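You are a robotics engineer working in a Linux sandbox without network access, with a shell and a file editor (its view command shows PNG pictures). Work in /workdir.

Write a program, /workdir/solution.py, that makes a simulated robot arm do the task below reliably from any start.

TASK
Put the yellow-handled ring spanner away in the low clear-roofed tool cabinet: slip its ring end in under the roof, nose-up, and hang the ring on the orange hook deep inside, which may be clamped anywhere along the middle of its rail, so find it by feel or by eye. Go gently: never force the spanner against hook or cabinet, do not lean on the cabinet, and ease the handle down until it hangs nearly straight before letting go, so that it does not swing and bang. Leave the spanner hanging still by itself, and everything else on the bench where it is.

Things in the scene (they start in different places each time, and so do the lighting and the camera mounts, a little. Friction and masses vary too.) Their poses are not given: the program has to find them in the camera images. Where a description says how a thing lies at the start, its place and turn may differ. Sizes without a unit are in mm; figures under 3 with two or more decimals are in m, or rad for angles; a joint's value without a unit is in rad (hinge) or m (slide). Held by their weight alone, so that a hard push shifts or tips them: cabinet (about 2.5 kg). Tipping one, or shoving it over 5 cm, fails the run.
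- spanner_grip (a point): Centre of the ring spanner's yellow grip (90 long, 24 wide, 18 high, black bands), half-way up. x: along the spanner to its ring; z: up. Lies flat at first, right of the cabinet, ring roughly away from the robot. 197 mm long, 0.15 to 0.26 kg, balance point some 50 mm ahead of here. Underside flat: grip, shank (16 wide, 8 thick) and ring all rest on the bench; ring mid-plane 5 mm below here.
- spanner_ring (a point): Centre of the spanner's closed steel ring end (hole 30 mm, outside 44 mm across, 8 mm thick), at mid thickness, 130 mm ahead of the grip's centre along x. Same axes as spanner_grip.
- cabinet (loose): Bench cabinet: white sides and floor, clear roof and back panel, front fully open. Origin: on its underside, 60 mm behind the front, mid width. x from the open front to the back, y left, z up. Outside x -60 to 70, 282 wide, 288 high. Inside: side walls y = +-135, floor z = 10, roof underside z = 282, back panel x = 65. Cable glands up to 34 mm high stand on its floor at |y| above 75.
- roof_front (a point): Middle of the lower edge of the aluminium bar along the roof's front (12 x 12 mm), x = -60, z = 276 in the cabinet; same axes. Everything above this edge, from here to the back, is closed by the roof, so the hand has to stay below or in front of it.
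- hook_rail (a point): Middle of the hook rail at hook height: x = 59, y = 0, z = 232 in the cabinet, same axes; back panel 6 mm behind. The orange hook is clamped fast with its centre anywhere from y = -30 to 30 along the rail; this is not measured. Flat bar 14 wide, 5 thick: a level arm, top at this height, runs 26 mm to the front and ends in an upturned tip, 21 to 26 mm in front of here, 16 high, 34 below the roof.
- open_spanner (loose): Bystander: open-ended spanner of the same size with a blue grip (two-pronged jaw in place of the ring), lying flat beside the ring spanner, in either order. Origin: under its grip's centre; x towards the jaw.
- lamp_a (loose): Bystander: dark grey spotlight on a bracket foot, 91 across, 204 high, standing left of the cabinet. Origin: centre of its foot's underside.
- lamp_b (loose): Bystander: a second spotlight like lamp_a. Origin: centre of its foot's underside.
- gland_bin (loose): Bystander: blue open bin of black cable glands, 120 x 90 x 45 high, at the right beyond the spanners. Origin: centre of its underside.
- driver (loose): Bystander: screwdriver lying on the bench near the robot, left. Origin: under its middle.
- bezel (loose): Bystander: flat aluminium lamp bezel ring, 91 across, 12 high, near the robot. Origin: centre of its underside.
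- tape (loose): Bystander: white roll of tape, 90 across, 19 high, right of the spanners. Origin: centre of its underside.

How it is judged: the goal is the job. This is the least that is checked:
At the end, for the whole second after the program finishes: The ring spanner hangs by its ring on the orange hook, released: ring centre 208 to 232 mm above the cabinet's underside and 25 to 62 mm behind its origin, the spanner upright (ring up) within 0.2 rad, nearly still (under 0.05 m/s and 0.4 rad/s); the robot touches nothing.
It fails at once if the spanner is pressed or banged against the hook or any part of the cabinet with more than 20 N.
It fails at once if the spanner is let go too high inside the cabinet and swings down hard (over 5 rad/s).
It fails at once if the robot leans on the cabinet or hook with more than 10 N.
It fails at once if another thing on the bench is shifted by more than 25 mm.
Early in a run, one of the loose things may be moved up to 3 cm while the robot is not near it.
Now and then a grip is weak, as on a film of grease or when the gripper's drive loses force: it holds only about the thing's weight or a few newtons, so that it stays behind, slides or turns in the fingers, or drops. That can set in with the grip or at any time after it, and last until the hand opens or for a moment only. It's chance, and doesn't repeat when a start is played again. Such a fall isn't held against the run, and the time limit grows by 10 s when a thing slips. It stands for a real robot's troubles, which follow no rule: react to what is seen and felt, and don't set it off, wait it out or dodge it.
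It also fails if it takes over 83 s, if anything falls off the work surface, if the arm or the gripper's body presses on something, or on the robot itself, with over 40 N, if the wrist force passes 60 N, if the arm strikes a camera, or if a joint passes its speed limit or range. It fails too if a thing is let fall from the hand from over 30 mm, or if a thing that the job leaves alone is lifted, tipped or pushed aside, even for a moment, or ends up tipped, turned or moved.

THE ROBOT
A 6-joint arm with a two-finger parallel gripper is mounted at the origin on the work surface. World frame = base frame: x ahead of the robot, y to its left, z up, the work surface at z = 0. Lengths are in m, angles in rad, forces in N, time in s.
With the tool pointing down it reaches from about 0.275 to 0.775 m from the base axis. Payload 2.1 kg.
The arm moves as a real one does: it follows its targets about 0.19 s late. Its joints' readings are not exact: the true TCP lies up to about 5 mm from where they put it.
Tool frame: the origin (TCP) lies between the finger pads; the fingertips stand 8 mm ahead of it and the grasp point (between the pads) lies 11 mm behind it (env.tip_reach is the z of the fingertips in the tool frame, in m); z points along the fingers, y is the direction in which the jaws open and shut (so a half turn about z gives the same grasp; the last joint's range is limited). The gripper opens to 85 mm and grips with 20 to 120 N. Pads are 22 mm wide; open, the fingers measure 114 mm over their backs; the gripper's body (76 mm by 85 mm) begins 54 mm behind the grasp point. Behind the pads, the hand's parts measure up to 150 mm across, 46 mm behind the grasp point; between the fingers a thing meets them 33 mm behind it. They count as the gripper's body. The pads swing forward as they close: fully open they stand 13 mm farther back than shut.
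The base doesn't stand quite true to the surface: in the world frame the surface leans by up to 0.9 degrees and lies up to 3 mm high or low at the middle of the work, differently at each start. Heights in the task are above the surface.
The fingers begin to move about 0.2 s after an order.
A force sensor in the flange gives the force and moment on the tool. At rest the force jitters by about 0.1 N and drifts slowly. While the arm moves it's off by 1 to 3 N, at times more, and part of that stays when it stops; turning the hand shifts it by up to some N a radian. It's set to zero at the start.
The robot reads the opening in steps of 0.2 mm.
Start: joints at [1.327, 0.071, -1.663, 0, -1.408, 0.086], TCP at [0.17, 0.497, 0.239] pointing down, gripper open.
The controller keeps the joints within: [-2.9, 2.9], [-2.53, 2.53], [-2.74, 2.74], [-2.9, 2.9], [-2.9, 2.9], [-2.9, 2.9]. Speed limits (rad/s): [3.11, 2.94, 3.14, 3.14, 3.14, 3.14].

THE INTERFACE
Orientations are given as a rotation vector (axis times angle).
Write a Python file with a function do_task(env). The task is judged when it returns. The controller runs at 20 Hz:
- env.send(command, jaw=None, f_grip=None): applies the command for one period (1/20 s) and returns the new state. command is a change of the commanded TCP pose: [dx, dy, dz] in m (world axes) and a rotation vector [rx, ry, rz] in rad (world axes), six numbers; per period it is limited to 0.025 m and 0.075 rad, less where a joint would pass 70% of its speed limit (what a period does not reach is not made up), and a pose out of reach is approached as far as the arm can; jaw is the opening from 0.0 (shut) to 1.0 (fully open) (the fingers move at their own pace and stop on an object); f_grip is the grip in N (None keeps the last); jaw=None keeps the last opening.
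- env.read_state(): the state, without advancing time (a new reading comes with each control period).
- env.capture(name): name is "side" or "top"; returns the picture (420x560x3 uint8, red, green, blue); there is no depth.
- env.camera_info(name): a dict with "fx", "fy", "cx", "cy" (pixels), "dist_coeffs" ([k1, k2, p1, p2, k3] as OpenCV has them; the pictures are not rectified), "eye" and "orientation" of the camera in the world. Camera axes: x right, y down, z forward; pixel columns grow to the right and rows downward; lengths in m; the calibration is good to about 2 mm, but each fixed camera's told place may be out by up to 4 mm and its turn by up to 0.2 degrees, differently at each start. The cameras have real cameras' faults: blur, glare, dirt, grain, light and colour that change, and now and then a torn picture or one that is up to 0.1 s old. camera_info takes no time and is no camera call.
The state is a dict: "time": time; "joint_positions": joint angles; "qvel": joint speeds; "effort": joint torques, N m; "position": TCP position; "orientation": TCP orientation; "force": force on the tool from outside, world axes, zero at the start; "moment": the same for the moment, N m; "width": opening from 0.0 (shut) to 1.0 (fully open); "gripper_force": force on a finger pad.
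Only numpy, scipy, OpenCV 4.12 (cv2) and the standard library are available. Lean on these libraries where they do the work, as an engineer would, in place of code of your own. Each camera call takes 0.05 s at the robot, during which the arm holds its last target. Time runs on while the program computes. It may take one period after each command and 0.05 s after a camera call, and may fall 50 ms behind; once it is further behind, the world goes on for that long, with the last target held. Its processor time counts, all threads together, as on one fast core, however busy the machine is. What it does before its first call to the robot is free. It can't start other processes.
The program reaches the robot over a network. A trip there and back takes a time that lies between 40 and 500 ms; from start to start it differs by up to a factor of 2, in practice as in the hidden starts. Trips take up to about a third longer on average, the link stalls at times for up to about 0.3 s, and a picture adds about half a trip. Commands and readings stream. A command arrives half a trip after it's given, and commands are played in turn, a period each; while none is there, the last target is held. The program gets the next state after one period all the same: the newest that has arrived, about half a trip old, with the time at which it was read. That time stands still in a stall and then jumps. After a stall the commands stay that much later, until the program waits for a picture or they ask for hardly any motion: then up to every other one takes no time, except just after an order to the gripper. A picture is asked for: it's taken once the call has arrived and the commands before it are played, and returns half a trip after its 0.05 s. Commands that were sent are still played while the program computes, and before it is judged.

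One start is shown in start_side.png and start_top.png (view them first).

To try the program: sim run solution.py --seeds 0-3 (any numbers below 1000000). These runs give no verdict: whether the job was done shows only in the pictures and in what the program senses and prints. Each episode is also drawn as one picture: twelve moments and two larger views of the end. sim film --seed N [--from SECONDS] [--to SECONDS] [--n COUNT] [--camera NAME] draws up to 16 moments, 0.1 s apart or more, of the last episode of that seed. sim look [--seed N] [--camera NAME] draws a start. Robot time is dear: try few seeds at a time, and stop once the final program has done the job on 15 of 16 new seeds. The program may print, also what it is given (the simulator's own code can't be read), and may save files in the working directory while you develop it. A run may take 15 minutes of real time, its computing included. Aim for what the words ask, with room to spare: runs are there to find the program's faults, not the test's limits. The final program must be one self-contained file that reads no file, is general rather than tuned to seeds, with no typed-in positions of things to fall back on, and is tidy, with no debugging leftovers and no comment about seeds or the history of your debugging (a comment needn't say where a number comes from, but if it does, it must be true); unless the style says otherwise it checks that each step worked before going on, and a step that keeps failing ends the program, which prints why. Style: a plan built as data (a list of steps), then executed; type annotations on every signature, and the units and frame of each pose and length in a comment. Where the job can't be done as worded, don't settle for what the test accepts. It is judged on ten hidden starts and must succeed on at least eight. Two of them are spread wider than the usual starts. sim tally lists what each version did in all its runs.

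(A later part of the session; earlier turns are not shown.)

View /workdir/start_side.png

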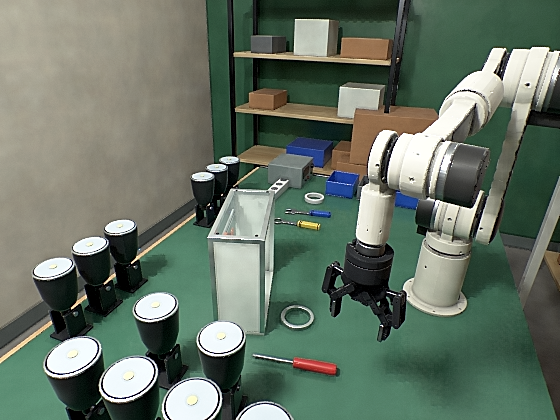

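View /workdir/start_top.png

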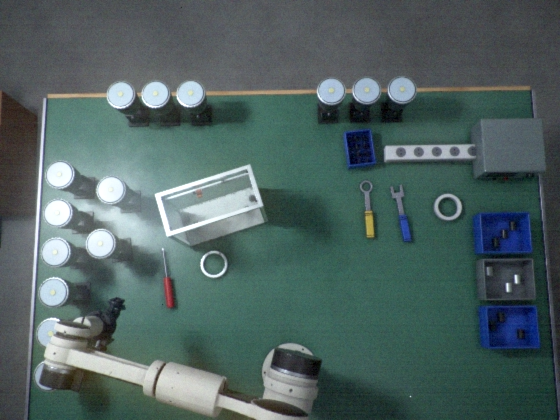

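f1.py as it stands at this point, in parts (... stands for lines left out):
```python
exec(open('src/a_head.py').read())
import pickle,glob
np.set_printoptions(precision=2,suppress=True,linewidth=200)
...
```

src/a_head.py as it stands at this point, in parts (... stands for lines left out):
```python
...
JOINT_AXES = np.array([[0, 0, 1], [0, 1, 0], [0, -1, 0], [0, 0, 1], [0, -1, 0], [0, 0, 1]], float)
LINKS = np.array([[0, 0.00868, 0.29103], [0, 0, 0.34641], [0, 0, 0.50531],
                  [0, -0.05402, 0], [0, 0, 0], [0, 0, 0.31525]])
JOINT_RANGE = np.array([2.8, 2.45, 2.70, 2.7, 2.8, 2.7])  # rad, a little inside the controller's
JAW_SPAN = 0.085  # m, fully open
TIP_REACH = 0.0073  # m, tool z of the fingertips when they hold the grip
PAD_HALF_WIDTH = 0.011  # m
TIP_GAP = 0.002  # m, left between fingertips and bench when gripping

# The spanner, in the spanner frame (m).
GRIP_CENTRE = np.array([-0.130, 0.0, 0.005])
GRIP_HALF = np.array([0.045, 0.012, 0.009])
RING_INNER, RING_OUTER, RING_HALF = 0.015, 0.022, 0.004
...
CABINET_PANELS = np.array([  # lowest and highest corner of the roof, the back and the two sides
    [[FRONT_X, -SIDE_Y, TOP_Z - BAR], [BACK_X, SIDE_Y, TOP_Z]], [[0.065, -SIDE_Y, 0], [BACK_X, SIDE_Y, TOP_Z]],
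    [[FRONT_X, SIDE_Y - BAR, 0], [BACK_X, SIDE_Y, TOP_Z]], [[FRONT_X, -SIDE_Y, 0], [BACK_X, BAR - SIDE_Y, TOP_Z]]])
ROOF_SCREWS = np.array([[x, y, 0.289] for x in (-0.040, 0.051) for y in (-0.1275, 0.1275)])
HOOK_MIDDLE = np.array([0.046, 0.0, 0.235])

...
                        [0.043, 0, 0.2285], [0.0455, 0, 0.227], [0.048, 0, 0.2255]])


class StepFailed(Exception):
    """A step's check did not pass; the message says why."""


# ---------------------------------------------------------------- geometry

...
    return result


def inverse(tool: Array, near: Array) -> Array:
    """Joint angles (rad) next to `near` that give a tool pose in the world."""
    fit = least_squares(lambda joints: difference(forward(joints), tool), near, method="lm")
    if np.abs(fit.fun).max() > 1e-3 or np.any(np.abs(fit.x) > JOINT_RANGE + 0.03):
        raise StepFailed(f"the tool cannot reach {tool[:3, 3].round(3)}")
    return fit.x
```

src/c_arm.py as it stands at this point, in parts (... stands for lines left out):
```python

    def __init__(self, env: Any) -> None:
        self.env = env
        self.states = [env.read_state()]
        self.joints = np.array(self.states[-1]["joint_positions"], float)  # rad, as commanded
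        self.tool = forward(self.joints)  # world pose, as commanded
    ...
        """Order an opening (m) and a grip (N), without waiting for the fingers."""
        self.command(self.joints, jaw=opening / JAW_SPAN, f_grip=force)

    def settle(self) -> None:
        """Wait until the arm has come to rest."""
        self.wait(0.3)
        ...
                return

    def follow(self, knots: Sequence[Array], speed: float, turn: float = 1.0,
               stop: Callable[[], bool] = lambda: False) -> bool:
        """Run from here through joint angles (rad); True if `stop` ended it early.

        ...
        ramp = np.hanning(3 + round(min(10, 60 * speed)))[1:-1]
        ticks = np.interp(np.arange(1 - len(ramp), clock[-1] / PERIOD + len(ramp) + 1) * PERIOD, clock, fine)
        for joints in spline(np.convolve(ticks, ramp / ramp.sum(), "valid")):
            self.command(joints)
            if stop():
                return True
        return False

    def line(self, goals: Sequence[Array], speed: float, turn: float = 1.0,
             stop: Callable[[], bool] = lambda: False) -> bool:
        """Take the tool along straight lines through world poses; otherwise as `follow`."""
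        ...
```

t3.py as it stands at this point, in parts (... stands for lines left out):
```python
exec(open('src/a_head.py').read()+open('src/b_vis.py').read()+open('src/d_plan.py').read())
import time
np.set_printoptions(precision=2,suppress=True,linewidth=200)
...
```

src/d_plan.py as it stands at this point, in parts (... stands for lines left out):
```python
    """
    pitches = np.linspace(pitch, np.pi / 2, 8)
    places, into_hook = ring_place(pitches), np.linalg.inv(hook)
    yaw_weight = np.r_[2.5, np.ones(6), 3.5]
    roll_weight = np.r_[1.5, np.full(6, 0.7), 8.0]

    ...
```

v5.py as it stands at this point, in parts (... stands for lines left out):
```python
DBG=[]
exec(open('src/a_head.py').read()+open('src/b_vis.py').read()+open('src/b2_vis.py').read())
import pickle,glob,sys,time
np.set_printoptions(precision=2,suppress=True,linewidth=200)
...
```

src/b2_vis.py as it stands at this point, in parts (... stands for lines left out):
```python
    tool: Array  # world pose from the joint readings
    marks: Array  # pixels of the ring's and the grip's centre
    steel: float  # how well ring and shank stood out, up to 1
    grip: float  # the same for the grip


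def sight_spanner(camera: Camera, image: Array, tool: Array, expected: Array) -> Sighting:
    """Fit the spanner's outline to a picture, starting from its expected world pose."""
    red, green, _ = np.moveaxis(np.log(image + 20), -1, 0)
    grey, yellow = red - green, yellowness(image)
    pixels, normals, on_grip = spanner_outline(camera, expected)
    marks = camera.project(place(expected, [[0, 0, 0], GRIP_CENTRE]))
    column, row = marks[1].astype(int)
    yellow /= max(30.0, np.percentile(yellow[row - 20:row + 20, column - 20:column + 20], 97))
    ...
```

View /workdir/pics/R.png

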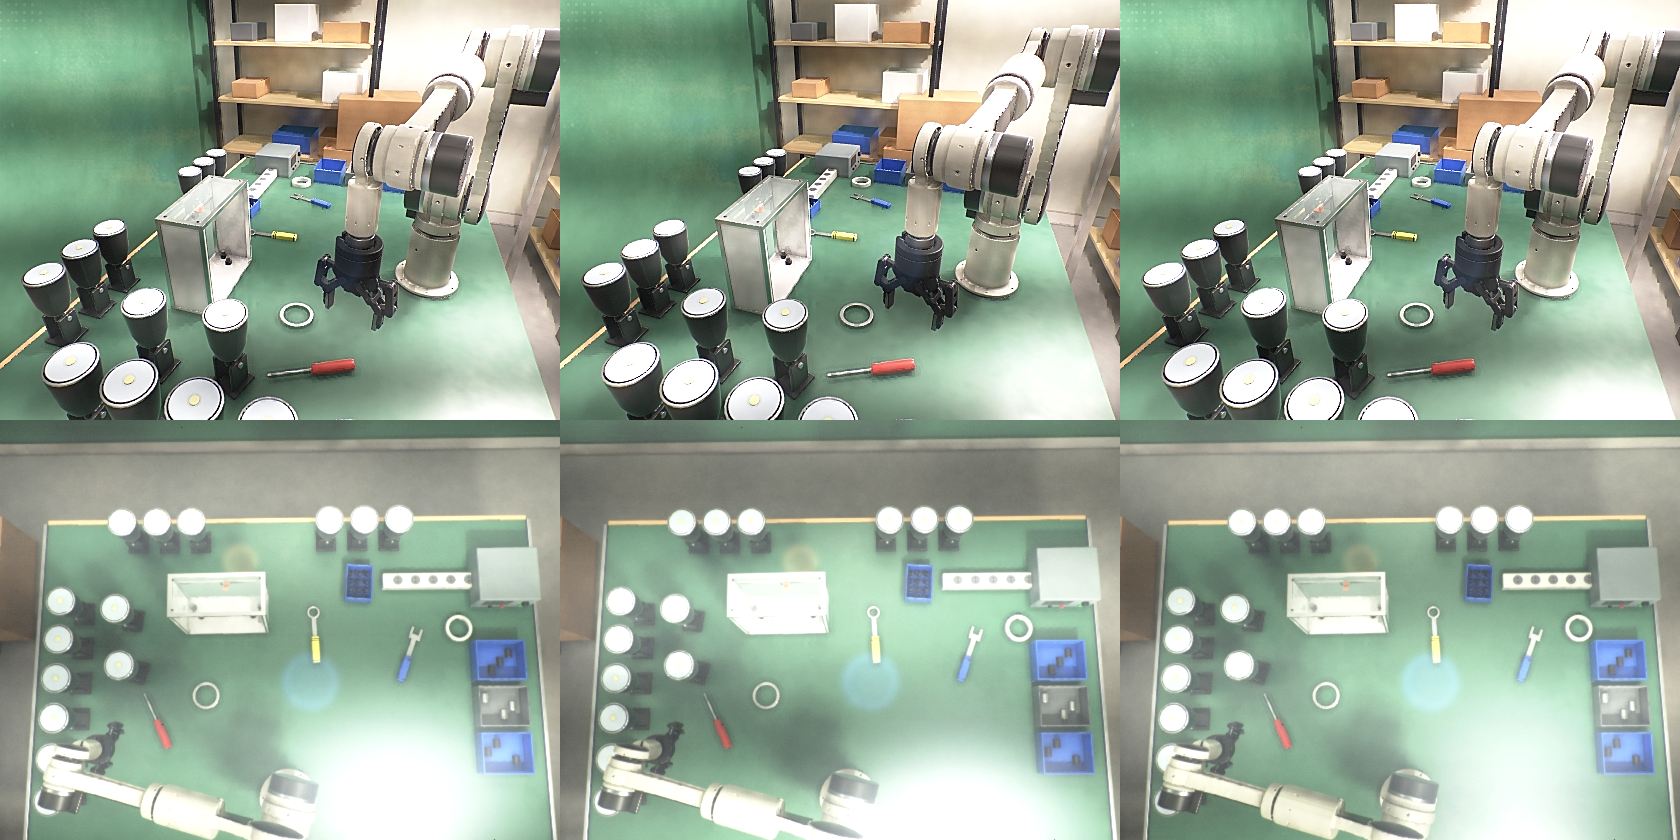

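```bash
cd /workdir; python3 - <<'E'
s=open('src/a_head.py').read()
s=s.replace("[2.8, 2.45, 2.70, 2.7, 2.8, 2.7]","[2.8, 2.45, 2.70, 2.8, 2.8, 2.82]")
s=s.replace('''def inverse(tool: Array, near: Array) -> Array:
    """Joint angles (rad) next to `near` that give a tool pose in the world."""
''','''def inverse(tool: Array, near: Array | None = None) -> Array:
    """Joint angles (rad) for a tool pose in the world: next to `near`, or else with the wrist bent down."""
    if near is None:
        bearing = np.arctan2(tool[1, 3], tool[0, 3])
        twist = (bearing + np.arctan2(tool[0, 1], -tool[1, 1]) * -1 + np.pi) % (2 * np.pi) - np.pi
        near = np.array([bearing, 0.0, -2.0, 0.0, -1.2, twist])
'''.replace("+ np.arctan2(tool[0, 1], -tool[1, 1]) * -1","- np.arctan2(tool[0, 1], -tool[1, 1])"))
s=s.replace("np.abs(fit.x) > JOINT_RANGE + 0.03","np.abs(fit.x) > JOINT_RANGE + 0.025")
s=s.replace("TIP_GAP =","TIP_SWING = 0.0045  # m, how far the fingertips advance in closing from OPENING on to the grip\nTIP_GAP =")
s=s.replace("\n# The spanner, in","""OPENING = 0.055  # m, jaws before gripping and after letting go
GRIP_FORCE, LOOSE_FORCE = 80.0, 30.0  # N; the second lets the bench turn the spanner in the fingers

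# Joint angles (rad) that leave the top camera's view free: of the spanners, and of the cabinet's front.
LOOKOUTS = np.array([[0.3, -0.65, -2.2, 0, -1.59, 0.3], [-0.9, -0.55, -2.1, 0, -1.59, -0.5]])

# Ways to hold the spanner: the hand's lean over the ring (rad) and its distance behind the ring (m).
HANGING_GRASPS = [(0.30, 0.142), (0.42, 0.149), (0.14, 0.135), (0.0, 0.130)]
SHIFTING_GRASPS = [(0.0, 0.125), (-0.25, 0.135), (-0.5, 0.140), (-0.75, 0.145)]

# The spanner, in""")
s=s.replace("ROOF_SCREWS =","HOOK_TOP, HOOK_HALF_WIDTH = 0.232, 0.007\nROOF_SCREWS =")
s=s.replace("\n\n\nclass StepFailed","\nOVER_HOOK = 0.251  # m, hook z of the ring's centre as it passes between the hook's tip and the roof\n\n\nclass StepFailed")
open('src/a_head.py','w').write(s)

s=open('src/c_arm.py').read()
s=s.replace('''    def settle(self)''','''    def felt_tool(self) -> Array:
        """Tool pose in the world from the latest joint readings."""
        return forward(self.mean("joint_positions", 2))

    def holding(self) -> bool:
        """Whether the closed jaws are as far apart as the spanner's grip keeps them."""
        return 0.012 < self.states[-1]["width"] * JAW_SPAN < 0.030

    def settle(self)''')
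s=s.replace('''            self.command(joints)
            if stop():''','''            self.command(joints)
            for _ in range(10 if stop else 0):
                if self.states[-1]["time"] > self.states[-3]["time"]:
                    break
                self.wait(PERIOD)  # the link has stalled: do not feel on blindly
            if stop and stop():''')
s=s.replace("stop: Callable[[], bool] = lambda: False","stop: Callable[[], bool] | None = None")
s=s.replace("self.states = [env.read_state()]","self.states = [env.read_state()] * 4")
s+='''
class Touch:
    """The force on the tool (N, world axes) beyond what it was when this was made, the arm being at rest.

    `offset` is the sensor's own offset (N, tool axes), which turns with the hand.
    """

    def __init__(self, arm: Arm, limit: float, offset: Sequence[float] = (0, 0, 0)) -> None:
        self.arm, self.limit, self.offset = arm, limit, np.array(offset, float)
        self.zero = self.reading(4)

    def reading(self, count: int) -> Array:
        turn = Rotation.from_rotvec(self.arm.states[-1]["orientation"])
        return self.arm.mean("force", count) - turn.apply(self.offset)

    def force(self, count: int = 2) -> Array:
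        return self.reading(count) - self.zero

    def __call__(self) -> bool:
        """Whether the force has passed the limit (N)."""
        return bool(np.linalg.norm(self.force()) > self.limit)


def sensor_offset(states: Sequence[dict[str, Any]]) -> Array:
    """The force sensor's offset (N, tool axes), fitted to the calm ones among readings taken in free air."""
    calm = [state for state in states if np.abs(state["qvel"]).max() < 0.35]
    turns = Rotation.from_rotvec([state["orientation"] for state in calm]).as_matrix()
    forces = np.array([state["force"] for state in calm])
    return np.linalg.lstsq((turns - turns.mean(axis=0)).reshape(-1, 3), (forces - forces.mean(axis=0)).ravel())[0]

'''
open('src/c_arm.py','w').write(s)

s=open('src/d_plan.py').read()
s=s.replace("yaw_weight = np.r_[2.5, np.ones(6), 3.5]","yaw_weight = np.r_[3.0, np.full(6, 1.3), 1.8]")
s+='''
def seat_height(pitch: float) -> float:
    """Hook z (m) of the ring's centre when it rests on the hook's arm at a spanner pitch (rad)."""
    rim = np.sqrt(RING_INNER ** 2 - HOOK_HALF_WIDTH ** 2)
    return HOOK_TOP - rim * np.sin(pitch) + RING_HALF * np.cos(pitch)


def threading_pitch(hook: Array, cabinet: Array, held: Array) -> float:
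    """The lowest pitch (rad), which gives the ring most room, that keeps the hand clear of the roof."""
    for pitch in np.radians(np.arange(38, 60, 2)):
        over = hook @ pose((ring_place(pitch)[0], 0, OVER_HOOK), pitch=pitch)
        if clearance(inverse(over @ np.linalg.inv(held)), cabinet) > 0.012:
            return pitch
    raise StepFailed("held like this, the hand would meet the roof")


def can_grasp(tool: Array, cabinet: Array) -> bool:
    """Whether the arm reaches a tool pose in the world with room to spare by the cabinet."""
    try:
        inverse(moved(tool, np.array([0, 0, 0.1])))
        return clearance(inverse(tool), cabinet) > 0.022
    except StepFailed:
        return False


def choose_grasp(spanner: Array, cabinet: Array, hook: Array) -> Array | None:
    """The grasp (tool pose in the spanner frame) that hangs it best, or None if none fits where it lies."""
    options = []
    for tilt, behind in HANGING_GRASPS:
        grasp = grasp_pose(tilt, behind)
        if can_grasp(spanner @ grasp, cabinet):
            cost, _ = plan_swing(hook, np.linalg.inv(grasp), np.radians(42))
            options.append((cost, grasp))
            if cost < 0.08 or len(options) == 2:
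                break
    return min(options, key=lambda option: option[0])[1] if options else None


def choose_free_place(top: Camera, image: Array, cabinet: Array, grasp: Array) -> Array:
    """A bare spot of bench (spanner pose in the world) where both `grasp` and a hanging grasp fit."""
    shades = cv2.GaussianBlur(np.log(image + 20), (0, 0), 1.0)
    clutter = np.abs(shades - cv2.blur(shades, (13, 13))).max(axis=2)
    footprint = np.mgrid[-0.2:0.05:0.007, -0.07:0.07:0.007, 0:1].reshape(3, -1).T
    spots = [pose(yaw=bearing) @ pose((radius, 0, RING_HALF), turn) @ pose((0.14, 0, 0))
             for radius in (0.28, 0.33, 0.38) for bearing in np.arange(-0.8, 0.5, 0.1) for turn in (0, -0.6, 0.6)]
    for spot in sorted(spots, key=lambda spot: np.mean(sample(clutter, top.project(place(spot, footprint))) ** 2)):
        if all(can_grasp(spot @ way, cabinet) for way in (grasp, grasp_pose(*HANGING_GRASPS[1]))):
            return spot
    raise StepFailed("there is no free place to lay the spanner")


def fit_held(sightings: Sequence[Sighting], grasp: Array) -> tuple[Array, Array]:
    """Spanner pose in the tool frame, and the shift (m, world) from the arm's readings to the cameras'."""
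    pinch = pose(grasp[:3, 3])
    spreads = np.array([0.01, 0.0015, 0.0015, 0.04, 0.04, 0.01, 0.01, 0.01])  # m and rad, expected

    def held(guess: Array) -> Array:
        """For a slide (m), yaw and pitch (rad) of the spanner about the fingertips."""
        return np.linalg.inv(grasp) @ pinch @ pose(guess[:3], *guess[3:5]) @ np.linalg.inv(pinch)

    def faults(guess: Array) -> Array:
        misses = [seen.misses(moved(seen.tool @ held(guess), guess[5:]))
                  / ([0.25, 0.25, 0.4] if seen.camera.name == "top" else [1.0, 0.35, 0.35]) for seen in sightings]
        return np.concatenate(misses + [guess / spreads])

    fit = least_squares(faults, np.zeros(len(spreads)), x_scale=spreads, method="lm")
    DBG.append(('fit', fit.x * 1e3, fit.fun))
    if np.abs(fit.fun).max() > 4:
        raise StepFailed("the spanner is not where it was gripped")
    return held(fit.x), fit.x[5:]

'''
open('src/d_plan.py','w').write(s)
s=open('src/b2_vis.py').read()
s=s.replace('''the same for the grip
''','''the same for the grip

    def misses(self, spanner: Array) -> Array:
        """Pixels by which a world pose misses: the ring along and across the spanner, the grip across."""
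        ring, grip = self.camera.project(place(spanner, [[0, 0, 0], GRIP_CENTRE])) - self.marks
        along = (self.marks[0] - self.marks[1]) / np.linalg.norm(self.marks[0] - self.marks[1])
        across = along[::-1] * [1, -1]
        return np.array([ring @ along, ring @ across, grip @ across])
''')
open('src/b2_vis.py','w').write(s)
E
cat > src/e_job.py <<'E'

# ---------------------------------------------------------------- the job

class Job:
    """What is known so far, and the steps that act on it. Poses are in the world unless noted."""

    def __init__(self, env: Any) -> None:
        self.arm, self.top, self.side = Arm(env), Camera(env, "top"), Camera(env, "side")
        self.bench_picture = np.empty(0)  # from the top, before the arm covers the middle of the bench
        self.cabinet = self.hook = np.eye(4)  # as the top camera sees them
        self.lying = np.eye(4)  # the spanner, where it was last seen on the bench
        self.home: Array | None = None  # a clear place to lay it, once one is known
        self.grasp = np.eye(4)  # the tool in the spanner frame, as planned
        self.held = np.eye(4)  # the spanner in the tool frame, as measured
        self.shift = np.zeros(3)  # m, from the arm's readings to what the cameras see
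        self.aim = np.eye(4)  # the hook frame in the arm's own terms
        self.pitch = 0.0  # rad, of the spanner while the ring goes over the hook
        self.swing = np.empty((0, 6))  # rad, joint path from there to upright
        self.offset = np.zeros(3)  # N, tool axes, of the force sensor
        self.lifted_at = 0  # index of the first reading with the spanner in the air
        self.trail: list[Array] = []  # rad, joint angles along the way into the cabinet

    # Helpers

    def expect_held(self) -> None:
        if not self.arm.holding():
            raise StepFailed("the spanner has left the fingers")

    def ring(self, tool: Array) -> Array:
        """The ring's centre (m, hook frame) for a tool pose."""
        return (np.linalg.inv(self.aim) @ tool @ self.held)[:3, 3]

    def ring_to(self, target: Sequence[float], speed: float, touch: Touch) -> bool:
        """Slide the ring's centre to a target (m, hook frame) at `speed` (m/s); True if it touched."""
        goal = moved(self.arm.tool, self.aim[:3, :3] @ (target - self.ring(self.arm.tool)))
        stopped = self.arm.line([goal], speed, stop=lambda: touch() or not self.arm.holding())
        self.expect_held()
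        return stopped

    def away(self, tool: Array) -> Array:
        """Joint angles (rad) with the tool raised and drawn back to where it can pass the cabinet."""
        depth = place(np.linalg.inv(self.cabinet), tool[:3, 3])[0]
        back = self.cabinet[:3, 0] * np.clip(-0.27 - depth, -0.2, 0)
        return inverse(moved(tool, back + [0, 0, CARRY_HEIGHT - tool[2, 3]]))

    def feel_bench(self, tool: Array, limit: float) -> float:
        """Lower the hand slowly through a tool pose until it touches; the TCP's world z there (m)."""
        self.arm.settle()
        touch = Touch(self.arm, limit)
        if not self.arm.line([moved(tool, np.array([0, 0, -0.022]))], 0.005, stop=touch):
            raise StepFailed("the bench was not felt")
        return self.arm.states[-2]["position"][2]

    def take(self) -> None:
        """Grip the lying spanner and lift it."""
        arm, tool = self.arm, self.lying @ self.grasp
        arm.jaws(OPENING, GRIP_FORCE)
        descent = [inverse(moved(tool, np.array([0, 0, height]))) for height in (0.1, 0.07, 0.045, 0.025, 0.008)]
        arm.follow([self.away(tool), *descent], 0.3, 1.3)
        tool[2, 3] = self.feel_bench(tool, 2.5) + TIP_SWING + TIP_GAP
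        arm.line([tool], 0.08)
        arm.wait(0.2)
        arm.jaws(0.0, GRIP_FORCE)
        arm.wait(0.9)
        for _ in range(20):
            if abs(arm.states[-1]["width"] - arm.states[-4]["width"]) < 0.005 and arm.states[-1]["width"] < 0.5:
                break
            arm.wait(PERIOD)
        if not arm.holding():
            raise StepFailed("the fingers did not close on the grip")
        arm.line([moved(tool, np.array([0, 0, 0.03]))], 0.08)
        self.lifted_at = len(arm.states)
        arm.line([moved(tool, np.array([0, 0, CARRY_HEIGHT - tool[2, 3]]))], 0.25, stop=lambda: not arm.holding())
        self.expect_held()

    def sight(self, camera: Camera, image: Array, held: Array, shift: Array) -> Sighting:
        self.arm.wait(2 * PERIOD)
        self.expect_held()
        tool = self.arm.felt_tool()
        seen = sight_spanner(camera, image, tool, moved(tool @ held, shift))
        DBG.append((camera.name, round(seen.steel, 2), round(seen.grip, 2)))
        return seen

    # Steps

    def survey(self) -> None:
        """Take a picture of the whole bench and leave the start pose over the lamps."""
        self.bench_picture = self.top.picture(1)
        self.arm.jaws(OPENING, GRIP_FORCE)
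        self.arm.follow([inverse(moved(self.arm.tool, np.array([-0.01, -0.06, 0.07])), self.arm.joints),
                         LOOKOUTS[0]], 0.5, 1.2)

    def look(self) -> None:
        """Find cabinet, hook and spanner, from each lookout in turn until all are seen."""
        for number, lookout in enumerate(LOOKOUTS, 1):
            self.arm.follow([lookout], 0.45, 1.3)
            self.arm.wait(0.2)
            image = self.top.picture()
            try:
                self.cabinet = find_cabinet(self.top, image)
                self.hook = find_hook(self.top, image, self.cabinet)
                self.lying = find_spanner(self.top, image)
                return
            except StepFailed:
                if number == len(LOOKOUTS):
                    raise

    def pick(self) -> None:
        """Take the spanner in a grasp that can hang it; if none fits, first lay it somewhere better."""
        grasp = choose_grasp(self.lying, self.cabinet, self.hook)
        if grasp is None:
            self.shift_spanner()
            grasp = choose_grasp(self.lying, self.cabinet, self.hook)
        if grasp is None:
            raise StepFailed("no grasp for hanging fits where the spanner lies")
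        self.grasp, self.home = grasp, self.lying
        self.take()

    def shift_spanner(self) -> None:
        """Take the spanner any way that fits and lay it on a free part of the bench."""
        grasps = [grasp_pose(*way) @ pose(yaw=twist) for way in SHIFTING_GRASPS for twist in (0, np.pi)]
        grasp = next((grasp for grasp in grasps if can_grasp(self.lying @ grasp, self.cabinet)), None)
        if grasp is None:
            raise StepFailed("the spanner lies out of the hand's reach")
        self.grasp, self.home = grasp, choose_free_place(self.top, self.bench_picture, self.cabinet, grasp)
        self.take()
        self.lay_down()
        self.look()

    def show(self) -> None:
        """Measure the held spanner and the hook in the same pictures, so that the cameras' errors cancel.

        One picture is taken with the hand twisted, which tells a slide in the fingers from such an error.
        """
        arm, planned = self.arm, np.linalg.inv(self.grasp)
        depth = np.clip(0.39 - np.hypot(*self.hook[:2, 3]), -0.165, -0.105)  # m, hook x; not too near the base
        straight = inverse(self.hook @ pose((depth, 0, 0.25), pitch=0.38) @ self.grasp)
        twisted = straight + [0, 0, 0, 0, 0, 0.9]
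        way = [] if np.abs(arm.joints - straight).max() < 0.1 else [self.away(arm.tool)]
        arm.follow([*way, twisted], 0.3, 1.3, stop=lambda: not arm.holding())
        arm.settle()
        sightings = [self.sight(self.top, self.top.picture(2), planned, np.zeros(3))]
        if sightings[0].steel < 0.12:
            raise StepFailed("the ring is not where it should be: the spanner has turned in the fingers")
        arm.follow([straight], 0.3, 1.3)
        arm.settle()
        from_side, from_top = self.side.picture(), self.top.picture()
        self.cabinet = find_cabinet(self.top, from_top)
        self.hook = find_hook(self.top, from_top, self.cabinet)
        align_side(self.side, from_side, self.cabinet)
        sightings += [self.sight(self.top, from_top, planned, np.zeros(3)),
                      self.sight(self.side, from_side, planned, np.zeros(3))]
        if sightings[1].steel < 0.12 or sightings[2].grip < 0.1:
            raise StepFailed("the spanner is not where it should be: it has turned in the fingers")
        self.held, self.shift = fit_held(sightings, self.grasp)
        self.aim = moved(self.hook, -self.shift)
        self.pitch = threading_pitch(self.aim, moved(self.cabinet, -self.shift), self.held)
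        cost, self.swing = plan_swing(self.aim, self.held, self.pitch)
        DBG.append(('swing', np.degrees(self.pitch), cost, self.swing[-1]))
        if cost > 3:
            raise StepFailed("the arm cannot bring the spanner upright at the hook")

    def enter(self) -> None:
        """Slip the ring in under the roof, nose-up, and see that the spanner has not moved in the fingers."""
        arm, threading = self.arm, forward(self.swing[0])
        self.trail = [arm.joints]
        inside = moved(threading, self.aim[:3, :3] @ ([-0.004, 0, OVER_HOOK - 0.002] - self.ring(threading)))
        arm.line([inside], 0.09, stop=lambda: not arm.holding())
        arm.settle()
        self.trail.append(arm.joints)
        self.offset = sensor_offset(arm.states[self.lifted_at:])
        seen = self.sight(self.side, self.side.picture(1), self.held, self.shift)
        misses = seen.misses(moved(seen.tool @ self.held, self.shift))
        DBG.append(('inside', misses))
        if seen.grip < 0.08 or abs(misses[1]) > 4 or abs(misses[2]) > 2:
            raise StepFailed("the spanner has moved in the fingers")

    def thread(self) -> None:
        """Pass the ring over the hook's tip and lower it until it is felt to rest on the arm."""
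        arm, seat = self.arm, seat_height(self.pitch)
        depth = ring_place(self.pitch)[0]
        for _ in range(4):
            arm.wait(0.1)
            touch = Touch(arm, 2.2)
            touched = (self.ring_to((depth, 0, OVER_HOOK), 0.02, touch)
                       or self.ring_to((depth, 0, seat + 0.008), 0.009, touch))
            if not touched:
                arm.wait(0.45)
                touched = touch() or self.ring_to((depth, 0, seat - 0.008), 0.003, Touch(arm, 1.0))
            if not touched:
                raise StepFailed("the ring did not meet the hook")
            contact = self.ring(arm.felt_tool())
            arm.line([moved(arm.felt_tool(), 0.002 * touch.force() / np.linalg.norm(touch.force()))], 0.04)
            force = max((state["force"] - touch.zero for state in arm.states[-8:]), key=np.linalg.norm)
            force = self.aim[:3, :3].T @ force / np.linalg.norm(force)
            DBG.append(('land', (contact - [depth, 0, seat]) * 1e3, force))
            if contact[2] < seat + 0.007 and force[2] > 0.5:
                self.aim = self.aim @ pose((0, 0, contact[2] - seat))
                return
            # It met the tip or the rail: try again a little to the side that it was pushed to.
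            sideways = force[:2] if np.linalg.norm(force[:2]) > 0.35 else np.array([1.0, 0])
            arm.line([moved(arm.tool, np.array([0, 0, OVER_HOOK - contact[2]]))], 0.03)
            self.aim = self.aim @ pose((*(0.0025 * sideways / np.linalg.norm(sideways)), 0))
            arm.settle()
        raise StepFailed("the ring does not go over the hook")

    def ease_down(self) -> None:
        """Turn the spanner about the hook until it is upright, giving way wherever the ring touches."""
        arm = self.arm
        places = ring_place(np.linspace(self.pitch, np.pi / 2, len(self.swing)))

        def knot(index: int) -> Array:
            """The swing's joint angles there, the first three refitted to the hook as it is now known."""
            wrist = self.swing[index, 3:]
            fit = least_squares(lambda first: self.ring(forward(np.r_[first, wrist])) - places[index],
                                self.swing[index, :3], method="lm")
            return np.r_[fit.x, wrist]

        arm.follow([knot(0)], 0.015)
        arm.settle()
        touch, done = Touch(arm, 3.2, self.offset), 1
        for _ in range(8):
            knots = [knot(index) for index in range(done, len(self.swing))]
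            if not arm.follow(knots, 0.035, 0.5, stop=lambda: touch() or not arm.holding()):
                self.trail += [knot(0), *self.swing[1:]]
                return
            pitch = np.arctan2(*(np.linalg.inv(self.aim) @ arm.tool @ self.held)[[2, 0], 0])
            done = min(int(1.3 + (len(self.swing) - 1) * (pitch - self.pitch) / (np.pi / 2 - self.pitch)), len(self.swing) - 1)
            if not arm.holding():
                self.trail += [knot(0), *self.swing[1:done]]
                self.expect_held()
            DBG.append(('yield', np.degrees(pitch), self.aim[:3, :3].T @ touch.force()))
            give = 0.0015 * touch.force() / np.linalg.norm(touch.force())
            self.aim = moved(self.aim, give)
            wrist = arm.joints[3:]
            goal = self.ring(arm.tool) + self.aim[:3, :3].T @ give
            fit = least_squares(lambda first: self.ring(forward(np.r_[first, wrist])) - goal, arm.joints[:3], method="lm")
            arm.follow([np.r_[fit.x, wrist]], 0.02)
            arm.wait(0.5)
        raise StepFailed("the ring keeps catching on the hook")

    def seat(self) -> None:
        """Lower the upright spanner until the hook takes its weight."""
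        arm, seat = self.arm, seat_height(np.pi / 2)
        depth = ring_place(np.pi / 2)[0]
        arm.settle()
        touch = Touch(arm, 1.2)
        touched = (self.ring_to((depth, 0, seat + 0.004), 0.004, touch)
                   or self.ring_to((depth, 0, seat - 0.005), 0.0016, touch))
        DBG.append(('seat', touched, (self.ring(arm.felt_tool()) - [depth, 0, seat]) * 1e3, self.aim[:3, :3].T @ touch.force()))
        if not touched:
            raise StepFailed("the hook did not take the spanner's weight")
        arm.line([moved(arm.tool, np.array([0, 0, 0.0007]))], 0.02)
        arm.wait(0.3)

    def let_go(self) -> None:
        """Open the fingers and draw the hand back as far as the elbow allows."""
        arm = self.arm
        arm.jaws(OPENING, LOOSE_FORCE)
        arm.wait(1.1)
        if arm.states[-1]["width"] * JAW_SPAN < 0.04:
            raise StepFailed("the fingers did not open")
        knots = [arm.joints]
        for back in (0.025, 0.05, 0.075):
            goal = moved(arm.tool, -back * self.aim[:3, 0])
            fit = least_squares(lambda joints: difference(forward(joints), goal) * [10, 10, 10, 1, 1, 1],
                                np.clip(knots[-1], -JOINT_RANGE, JOINT_RANGE), bounds=(-JOINT_RANGE - 0.02, JOINT_RANGE + 0.02))
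            knots.append(fit.x)
        arm.follow(knots[1:], 0.06, 0.5)
        arm.settle()

    def check_hanging(self) -> None:
        """See the yellow grip straight below the hook, and give any swing time to die away."""
        yellow = yellowness(self.top.picture())
        face = np.linspace([0.034, 0, 0.05], [0.034, 0, 0.135], 12)  # m, hook frame
        lanes = [sample(yellow, self.top.project(place(self.hook, face + [0, y, 0]))).mean() for y in (0, -0.03, 0.03)]
        DBG.append(('hang', lanes))
        if lanes[0] - max(lanes[1:]) < 6:
            raise StepFailed("the spanner is not seen hanging on the hook")
        self.arm.wait(1.5)

    # Recoveries

    def back_out(self) -> None:
        """Leave the cabinet the way the hand came in."""
        arm = self.arm
        if len(self.trail) > 2:
            if arm.holding():
                return
            arm.jaws(OPENING, LOOSE_FORCE)
            arm.wait(0.8)
            arm.follow(self.trail[:1:-1], 0.08, 0.9)
        if arm.holding() and self.ring(arm.tool)[0] > 0.01:
            for height in OVER_HOOK + np.array([0, 0.006, 0.012, 0.018]):
                arm.settle()
                touch = Touch(arm, 2.5)
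                self.ring_to((*self.ring(arm.tool)[:2], height), 0.012, touch)
                start = self.ring(arm.tool)
                if not self.ring_to((0.008, start[1], start[2]), 0.01, touch):
                    break
                arm.line([moved(arm.felt_tool(), 0.003 * self.aim[:3, 0])], 0.04)
            else:
                raise StepFailed("the ring does not come off the hook")
        arm.follow(self.trail[1::-1], 0.1)
        self.trail = []

    def lay_down(self) -> None:
        """Lay the spanner on the bench, however it has turned in the fingers, and raise the open hand."""
        arm = self.arm
        if arm.holding() and self.home is not None:
            tool = self.home @ self.grasp
            lean = np.clip(0.3 - self.grasp[0, 2], 0, 0.6)  # rad, raises the ring so that it lands at a slant

            def above(ahead: float, height: float, pitch: float) -> Array:
                """Joint angles with the tool `ahead` of and `height` over its place (m), pitched up (rad)."""
                return inverse(moved(tool, np.r_[ahead * self.home[:3, 0] + [0, 0, height], -pitch * self.home[:3, 1]]))

            arm.follow([self.away(arm.tool), self.away(tool), above(0.04, CARRY_HEIGHT, lean)], 0.3, 1.3)
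            arm.jaws(0.0, LOOSE_FORCE)
            arm.follow([above(0.015, 0.13, lean), above(0, 0.07, lean), above(0, 0.035, lean / 2), above(0, 0.008, 0)], 0.09, 0.8)
            tool[2, 3] = self.feel_bench(tool, 4.0)
            arm.line([tool], 0.05)
        arm.jaws(OPENING, LOOSE_FORCE)
        arm.wait(0.7)
        if arm.tool[2, 3] < 0.08:
            arm.line([moved(arm.tool, np.array([0, 0, 0.07]))], 0.2)
        arm.follow([self.away(arm.tool)], 0.35, 1.3)


@dataclass(frozen=True)
class Step:
    """One step of the plan. If it fails, `recovery` is run and the plan resumes at the step named `resume`."""

    name: str
    action: Callable[[Job], None]
    resume: str
    recovery: tuple[Callable[[Job], None], ...] = ()
    tries: int = 3


PLAN = [
    Step("survey", Job.survey, resume="survey"),
    Step("look", Job.look, resume="look"),
    Step("pick", Job.pick, resume="look", recovery=(Job.lay_down,)),
    Step("show", Job.show, resume="look", recovery=(Job.lay_down,)),
    Step("enter", Job.enter, resume="show", recovery=(Job.back_out,)),
    Step("thread", Job.thread, resume="show", recovery=(Job.back_out,)),
    Step("ease down", Job.ease_down, resume="let go", tries=2),
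    Step("seat", Job.seat, resume="let go", tries=2),
    Step("let go", Job.let_go, resume="let go"),
    Step("check", Job.check_hanging, resume="look", recovery=(Job.back_out,), tries=2),
]


def execute(plan: Sequence[Step], job: Job) -> None:
    """Run a plan's steps in order; raises StepFailed once a step has used up its tries."""
    names = [step.name for step in plan]
    failures = dict.fromkeys(names, 0)
    index = 0
    while index < len(plan):
        step = plan[index]
        try:
            step.action(job)
            print(f"{job.arm.states[-1]['time']:5.1f} s  {step.name}: done")
            index += 1
        except StepFailed as failure:
            print(f"{job.arm.states[-1]['time']:5.1f} s  {step.name}: {failure}")
            failures[step.name] += 1
            if failures[step.name] >= step.tries:
                raise StepFailed(f"'{step.name}' failed {step.tries} times: {failure}") from failure
            for action in step.recovery:
                action(job)
            index = names.index(step.resume)


def do_task(env: Any) -> None:
    """Put the ring spanner away on its hook."""
    try:
        execute(PLAN, Job(env))
        print("The spanner hangs on the hook.")
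    except StepFailed as failure:
        print(f"Stopped: {failure}")
E
sed -i 's/^OPENING = /CARRY_HEIGHT = 0.19  # m, world z of the TCP at which even a dangling spanner clears the bench\nOPENING = /' src/a_head.py
cat > src/z_dev.py <<'E'

import pickle
np.set_printoptions(precision=2,suppress=True,linewidth=220,legacy='1.25')
class _D:
    def append(s,x): print('      ',*x)
DBG=_D()
class Rec:
    def __init__(s,env): s.env=env;s.shots=[];s.t=0
    def __getattr__(s,n): return getattr(s.env,n)
    def send(s,*a,**k):
        r=s.env.send(*a,**k);s.t=r['time'];return r
    def capture(s,n):
        im=s.env.capture(n);s.shots.append((n,s.t,im));return im
def probe(job):
    arm=job.arm;arm.settle();p0=job.ring(arm.tool);out=[]
    for d in ([1,0,0],[-1,0,0],[0,1,0],[0,-1,0]):
        t=Touch(arm,.9);hit=job.ring_to(p0+np.array(d)*.012,.003,t);out.append((job.ring(arm.felt_tool())*1e3)[np.abs(d).argmax()] if hit else np.nan)
        arm.line([moved(arm.tool,job.aim[:3,:3]@(p0-job.ring(arm.tool)))],.03);arm.settle()
    print('   PROBE x+,x-,y+,y-',np.array(out),'mid x %.1f y %.1f'%((out[0]+out[1])/2,(out[2]+out[3])/2))
def do_task(env):
    r=Rec(env);job=Job(r);plan=list(PLAN);marks=[]
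    if 'HOOKS' in globals(): plan=HOOKS(plan)
    def wrap(st):
        def f(job):
            n=len(job.arm.states);marks.append((st.name,n))
            try: st.action(job)
            finally:
                if st.name in('thread','ease down','seat','let go','enter'):
                    S=job.arm.states[n-1:];F=np.array([s['force'] for s in S])-Rotation.from_rotvec([s['orientation'] for s in S]).apply(job.offset);F-=F[0];print('       peak dF %.1f'%np.linalg.norm(F,axis=1).max(),F[np.linalg.norm(F,axis=1).argmax()],'w %.1f'%(S[-1]['width']*85))
        return Step(st.name,f,st.resume,st.recovery,st.tries)
    try: execute([wrap(s) for s in plan],job)
    except StepFailed as e: print('STOPPED',e)
    finally:
        tag=int(env.camera_info('top')['eye'][0]*1e5);print('tag',tag)
        pickle.dump(dict(top_info=env.camera_info('top'),side_info=env.camera_info('side'),shots=r.shots,states=job.arm.states,marks=marks,job={k:v for k,v in vars(job).items() if k not in('arm','top','side')}),open('/workdir/data/run_%d.pkl'%tag,'wb'))
E
cat > mk.sh <<'E'
cd /workdir; cat src/a_head.py src/b_vis.py src/b2_vis.py src/c_arm.py src/d_plan.py src/e_job.py > core.py; cat core.py src/z_dev.py $1 > dev.py
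E
cat > src/h_probe.py <<'E'
def HOOKS(plan):
    i=[s.name for s in plan].index('seat');plan.insert(i,Step('probe',probe,'seat'));return plan
E
sh mk.sh src/h_probe.py; sim run dev.py --seeds 1-2
```

```text
seed 1: ran (71.4 s, 0.84 s of it while the program computed)
  peaks (forces smoothed over 0.04 s; joint_speed as a share of its limit): {'wrist_N': 54.46, 'joint_speed': 0.41}
  printed:
      2.2 s  survey: done
      3.0 s  look: done
     11.4 s  pick: the fingers did not close on the grip
     15.8 s  look: done
     27.0 s  pick: done
           top 0.55 0.21
           top 0.55 0.19
           side 0.57 0.33
           fit [ 11.37  -0.66  -0.13 -25.48   2.29  -6.58   4.46  -2.6 ] [ 0.2   0.26  0.01 -0.21 -0.2   0.24 -0.31  0.01 -0.07  1.14 -0.44 -0.09 -0.64  0.06 -0.66  0.45 -0.26]
           swing 38.0 0.006444693823860672 [ 0.31  0.31 -2.36 -0.02  0.8  -0.02]
     33.6 s  show: done
           side 0.05 0.33
           inside [0.27 0.75 0.04]
           peak dF 1.9 [ 0.35 -1.14  1.51] w 21.7
     37.0 s  enter: done
           land [ 0.25  0.15 -0.17] [0.56 0.05 0.83]
           peak dF 3.0 [1.4  0.73 2.53] w 21.7
     45.5 s  thread: done
           peak dF 3.7 [-2.23 -0.99 -2.83] w 21.7
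     51.0 s  ease down: done
       PROBE x+,x-,y+,y- [48.58 47.74  6.68 -8.98] mid x 48.2 y -1.2
     62.6 s  probe: done
           seat True [-0.11  0.13  4.91] [0.56 0.66 0.92]
           peak dF 1.3 [-0.14  1.18  0.59] w 21.7
     64.3 s  seat: done
           peak dF 3.4 [1.83 0.79 2.75] w 55.0
     67.6 s  let go: done
           hang [57.123707, 0.8927216, 0.319423]
     69.9 s  check: done
    tag 23590
seed 2: ran (61.93 s, 0.69 s of it while the program computed)
  peaks (forces smoothed over 0.04 s; joint_speed as a share of its limit): {'wrist_N': 17.43, 'joint_speed': 0.41}
  printed:
      2.2 s  survey: done
      3.1 s  look: done
     15.5 s  pick: done
           top 0.58 0.14
           top 0.57 0.12
           side 0.62 0.3
           fit [-0.04 -0.84 -0.09 12.4   6.53  3.88 -2.28 -3.72] [ 0.28 -0.21  0.51 -0.27  0.13  0.09 -0.    0.04 -0.08 -0.   -0.56 -0.06  0.31  0.16  0.39 -0.23 -0.37]
           swing 38.0 0.0449751443320475 [ 0.3   0.27 -2.31  0.4   0.74 -0.2 ]
     23.0 s  show: done
           side 0.1 0.32
           inside [ 0.57 -0.19 -0.47]
           peak dF 1.8 [-1.07 -0.9   1.19] w 21.7
     26.4 s  enter: done
           land [0.21 0.16 0.91] [0.35 0.07 0.94]
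           peak dF 3.2 [1.05 0.14 2.98] w 21.7
     34.4 s  thread: done
           peak dF 3.7 [-1.34  0.04 -3.44] w 21.7
     39.8 s  ease down: done
       PROBE x+,x-,y+,y- [48.63 47.18  7.21 -2.02] mid x 47.9 y 2.6
     49.3 s  probe: done
           seat True [ 0.07  0.08 -0.76] [-0.15  0.35  1.23]
           peak dF 3.9 [0.61 0.16 3.83] w 21.7
     54.6 s  seat: done
           peak dF 2.5 [-0.39 -0.36 -2.44] w 55.0
     58.0 s  let go: done
           hang [29.200163, 19.809256, 19.190487]
     60.5 s  check: done
    tag 21837
seed 1 drawn, picture: /workdir/pics/film_17_1.png
seed 2 drawn, picture: /workdir/pics/film_17_2.png
2 run
```

View /workdir/pics/film_17_1.png

```bash
cd /workdir; cat > lg.py <<'E'
import pickle,sys,numpy as np
np.set_printoptions(precision=2,suppress=True,linewidth=220)
d=pickle.load(open(f'data/run_{sys.argv[1]}.pkl','rb'));a,b=map(float,sys.argv[2:4]);k=int(sys.argv[4]) if len(sys.argv)>4 else 1
print(d['marks'])
for s in [s for s in d['states'] if a<=s['time']<=b][::k]: print('%.2f'%s['time'],(s['position']*1e3).round(1),s['force'],s['moment'],'%.1f %.0f'%(s['width']*85,s['gripper_force']))
E
python3 lg.py 23590 5.5 12 2; sim film --seed 1 --from 5 --to 12 --n 12
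```

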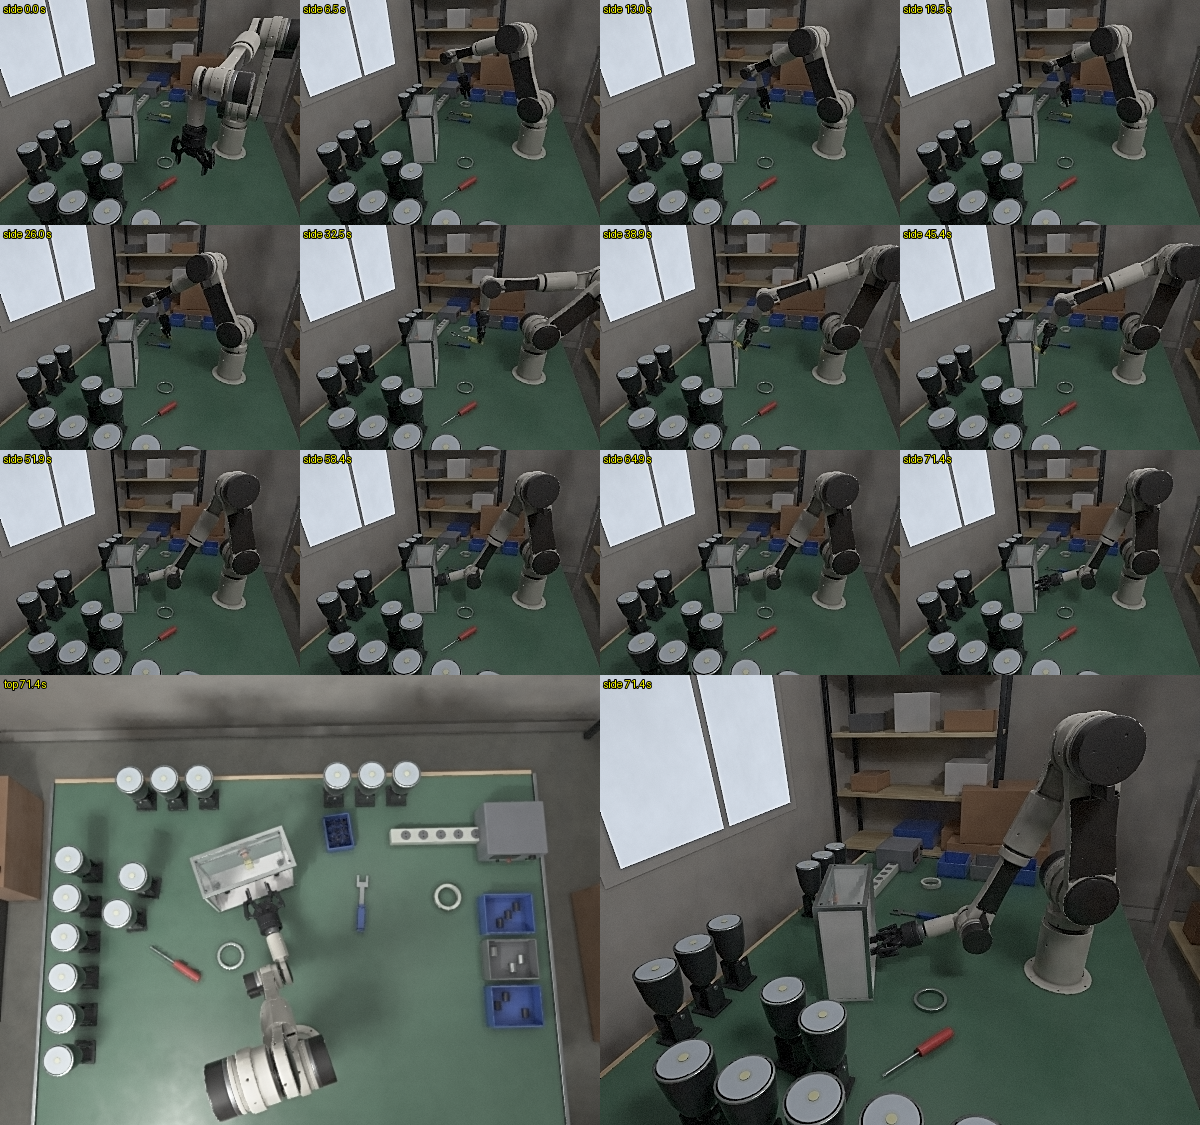

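```text
[('survey', 4), ('look', 44), ('pick', 61), ('look', 260), ('pick', 294), ('show', 497), ('enter', 587), ('thread', 647), ('ease down', 816), ('probe', 927), ('seat', 1157), ('let go', 1193), ('check', 1259)]
5.53 [ 384.  -118.7  354.4] [-2.5   0.41  2.02] [ 0.02 -0.1  -0.01] 55.0 0
5.62 [ 392.8 -144.4  354.7] [-3.93  2.05  0.73] [ 0.   -0.12 -0.01] 55.0 0
5.73 [ 402.8 -176.7  348.9] [-4.14  2.31  0.81] [-0.   -0.13 -0.02] 55.0 0
5.83 [ 409.4 -200.6  339.2] [-4.12  0.75  0.86] [-0.02 -0.14 -0.01] 55.0 0
5.92 [ 416.  -224.5  323.6] [-4.48  1.11 -0.64] [-0.03 -0.14 -0.  ] 55.0 0
6.03 [ 422.3 -246.5  301.5] [-3.44 -1.31  2.76] [-0.05 -0.17  0.  ] 55.0 0
6.12 [ 426.8 -261.5  279.4] [-2.94  1.04  0.9 ] [-0.06 -0.17 -0.  ] 55.0 0
6.22 [ 431.5 -273.9  253.2] [-3.6   1.76  1.81] [-0.06 -0.18 -0.01] 55.0 0
6.30 [ 434.3 -280.5  232.3] [-2.43 -0.34 -0.01] [-0.06 -0.17 -0.01] 55.0 0
6.42 [ 437.6 -286.4  198. ] [-2.98  0.85  1.82] [-0.06 -0.18 -0.02] 55.0 0
6.50 [ 439.2 -287.9  172.9] [-2.87 -0.91 -0.11] [-0.05 -0.18 -0.02] 55.0 0
6.62 [ 440.4 -288.4  135.1] [-2.52  0.33  0.12] [-0.05 -0.18 -0.02] 55.0 0
6.72 [ 440.7 -288.3  105.3] [-3.95 -1.66  1.88] [-0.03 -0.17 -0.01] 55.0 0
6.82 [ 440.7 -288.2   78.9] [-3.47  0.55 -2.21] [-0.03 -0.19 -0.02] 55.0 0
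6.92 [ 440.1 -287.9   52.2] [-5.02  0.98 -0.07] [-0.04 -0.2  -0.02] 55.0 0
7.02 [ 439.6 -287.6   36.1] [-3.45 -0.12 -0.17] [-0.04 -0.2  -0.02] 55.0 0
7.12 [ 439.6 -287.2   26.5] [-4.11  1.56  1.44] [-0.07 -0.14 -0.03] 55.0 1
7.23 [ 439.8 -287.5   25.4] [-9.55  4.65 30.  ] [ 0.13  2.55 -0.42] 55.0 15
7.33 [ 439.9 -287.6   25.3] [-12.52   6.35  33.25] [ 0.32  3.22 -0.57] 55.0 16
7.42 [ 439.9 -287.7   25.2] [-13.27   6.8   35.67] [ 0.38  3.47 -0.61] 55.0 17
7.53 [ 439.9 -287.7   25.2] [-13.5    7.32  36.15] [ 0.41  3.56 -0.64] 55.0 18
7.62 [ 439.9 -287.7   25.2] [-13.74   7.53  36.51] [ 0.43  3.59 -0.64] 55.0 18
7.71 [ 439.9 -287.7   25.2] [-13.43   7.47  36.83] [ 0.42  3.61 -0.63] 55.0 18
7.83 [ 439.9 -287.7   25.2] [-13.41   7.54  36.96] [ 0.42  3.6  -0.64] 55.0 18
7.92 [ 439.9 -287.7   25.2] [-13.68   7.27  36.78] [ 0.42  3.61 -0.65] 55.0 18
8.03 [ 439.9 -287.7   25.2] [-13.83   7.48  36.68] [ 0.42  3.61 -0.65] 55.0 18
8.12 [ 439.9 -287.7   25.2] [-13.81   7.19  37.1 ] [ 0.43  3.6  -0.64] 55.0 18
8.21 [ 439.9 -287.7   25.2] [-13.78   7.31  36.67] [ 0.41  3.62 -0.64] 55.0 18
8.32 [ 439.9 -287.7   25.2] [-13.81   7.22  36.73] [ 0.43  3.61 -0.64] 55.0 18
8.43 [ 439.9 -287.7   25.2] [-13.7    7.    36.77] [ 0.43  3.6  -0.65] 55.0 18
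8.52 [ 439.9 -287.7   25.2] [-13.84   7.25  37.09] [ 0.42  3.6  -0.65] 55.0 18
8.62 [ 439.9 -287.7   25.2] [-13.21   6.88  36.89] [ 0.43  3.61 -0.64] 55.0 18
8.71 [ 439.9 -287.7   25.2] [-13.57   7.09  36.8 ] [ 0.42  3.6  -0.64] 55.0 18
8.81 [ 439.9 -287.7   25.2] [-13.47   7.6   36.92] [ 0.42  3.61 -0.64] 55.0 18
8.93 [ 439.9 -287.7   25.2] [-13.67   7.2   36.84] [ 0.42  3.6  -0.64] 55.0 18
9.03 [ 439.9 -287.7   25.2] [-13.22   7.02  36.87] [ 0.42  3.61 -0.64] 55.0 18
9.12 [ 439.9 -287.7   25.2] [-13.51   7.25  36.93] [ 0.42  3.61 -0.64] 55.0 18
9.22 [ 439.9 -287.7   25.2] [-13.47   7.32  36.93] [ 0.42  3.62 -0.65] 55.0 18
9.32 [ 439.9 -287.7   25.2] [-13.75   7.45  36.77] [ 0.42  3.61 -0.64] 55.0 18
9.43 [ 439.9 -287.7   25.2] [-13.76   7.48  36.79] [ 0.42  3.61 -0.64] 55.0 18
9.51 [ 439.9 -287.7   25.2] [-13.67   7.24  36.82] [ 0.41  3.61 -0.65] 55.0 18
9.61 [ 439.9 -287.7   25.2] [-13.75   7.43  37.69] [ 0.42  3.67 -0.65] 55.0 18
9.73 [ 439.8 -287.8   25.1] [-13.29   8.2   42.34] [ 0.45  3.86 -0.69] 55.0 21
9.83 [ 439.8 -287.8   25. ] [-13.16   8.91  46.55] [ 0.48  4.07 -0.72] 55.0 23
9.91 [ 439.8 -287.9   24.9] [-13.45   9.19  49.9 ] [ 0.49  4.29 -0.75] 55.0 24
10.03 [ 439.8 -287.9   24.8] [-13.67   9.83  53.6 ] [ 0.5   4.53 -0.78] 55.0 26
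10.12 [ 439.8 -287.9   24.8] [-13.95  10.06  53.69] [ 0.51  4.57 -0.79] 55.0 26
10.21 [ 439.8 -287.9   25.1] [-13.24   8.64  34.88] [ 0.71  3.45 -0.71] 55.0 17
10.33 [ 440.5 -287.6   26.8] [-3.   -0.05  0.11] [-0.03 -0.17 -0.02] 55.0 0
10.43 [ 440.6 -287.3   29.2] [-3.38  0.25  0.68] [-0.04 -0.17 -0.02] 55.0 0
10.53 [ 440.4 -287.1   31. ] [-3.5   0.08  0.29] [-0.03 -0.17 -0.01] 55.0 0
10.61 [ 440.4 -286.9   31.6] [-2.97  0.45 -0.02] [-0.03 -0.17 -0.02] 55.0 0
10.73 [ 440.3 -286.7   31.8] [-3.15  0.16  0.06] [-0.04 -0.16 -0.02] 55.0 0
10.81 [ 440.4 -286.6   31.9] [-3.42  0.15 -0.01] [-0.04 -0.16 -0.02] 55.0 0
10.93 [ 440.4 -286.5   32. ] [-3.08  0.08  0.02] [-0.03 -0.16 -0.03] 44.3 0
11.02 [ 440.4 -286.5   32. ] [-3.14  0.26  0.07] [-0.02 -0.17 -0.02] 30.6 0
11.12 [ 440.4 -286.5   32.1] [-2.89  0.3  -0.01] [-0.03 -0.18 -0.01] 14.4 0
11.22 [ 440.4 -286.5   32.1] [-2.93  0.37  0.44] [-0.04 -0.17 -0.01] 1.1 0
11.32 [ 440.4 -286.5   32.1] [-2.75  0.07  0.04] [-0.02 -0.17 -0.02] 0.0 0
11.43 [ 440.4 -286.5   32.1] [-2.7   0.41 -0.05] [-0.04 -0.17 -0.01] 0.0 0
11.53 [ 440.4 -286.5   32.1] [-2.87  0.05  0.07] [-0.03 -0.17 -0.01] 0.0 0
11.62 [ 440.4 -286.5   32.1] [-3.04  0.13 -0.18] [-0.03 -0.16 -0.02] 0.0 0
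11.72 [ 440.4 -286.5   32.1] [-3.05  0.12  0.19] [-0.03 -0.17 -0.01] 0.0 0
11.80 [ 440.3 -286.4   32.1] [-3.06 -0.03  0.03] [-0.04 -0.16 -0.02] 0.6 0
11.93 [ 440.3 -286.4   32.1] [-2.91  0.06  0.16] [-0.04 -0.16 -0.02] 19.5 0
picture: /workdir/pics/part_0_1.png
```

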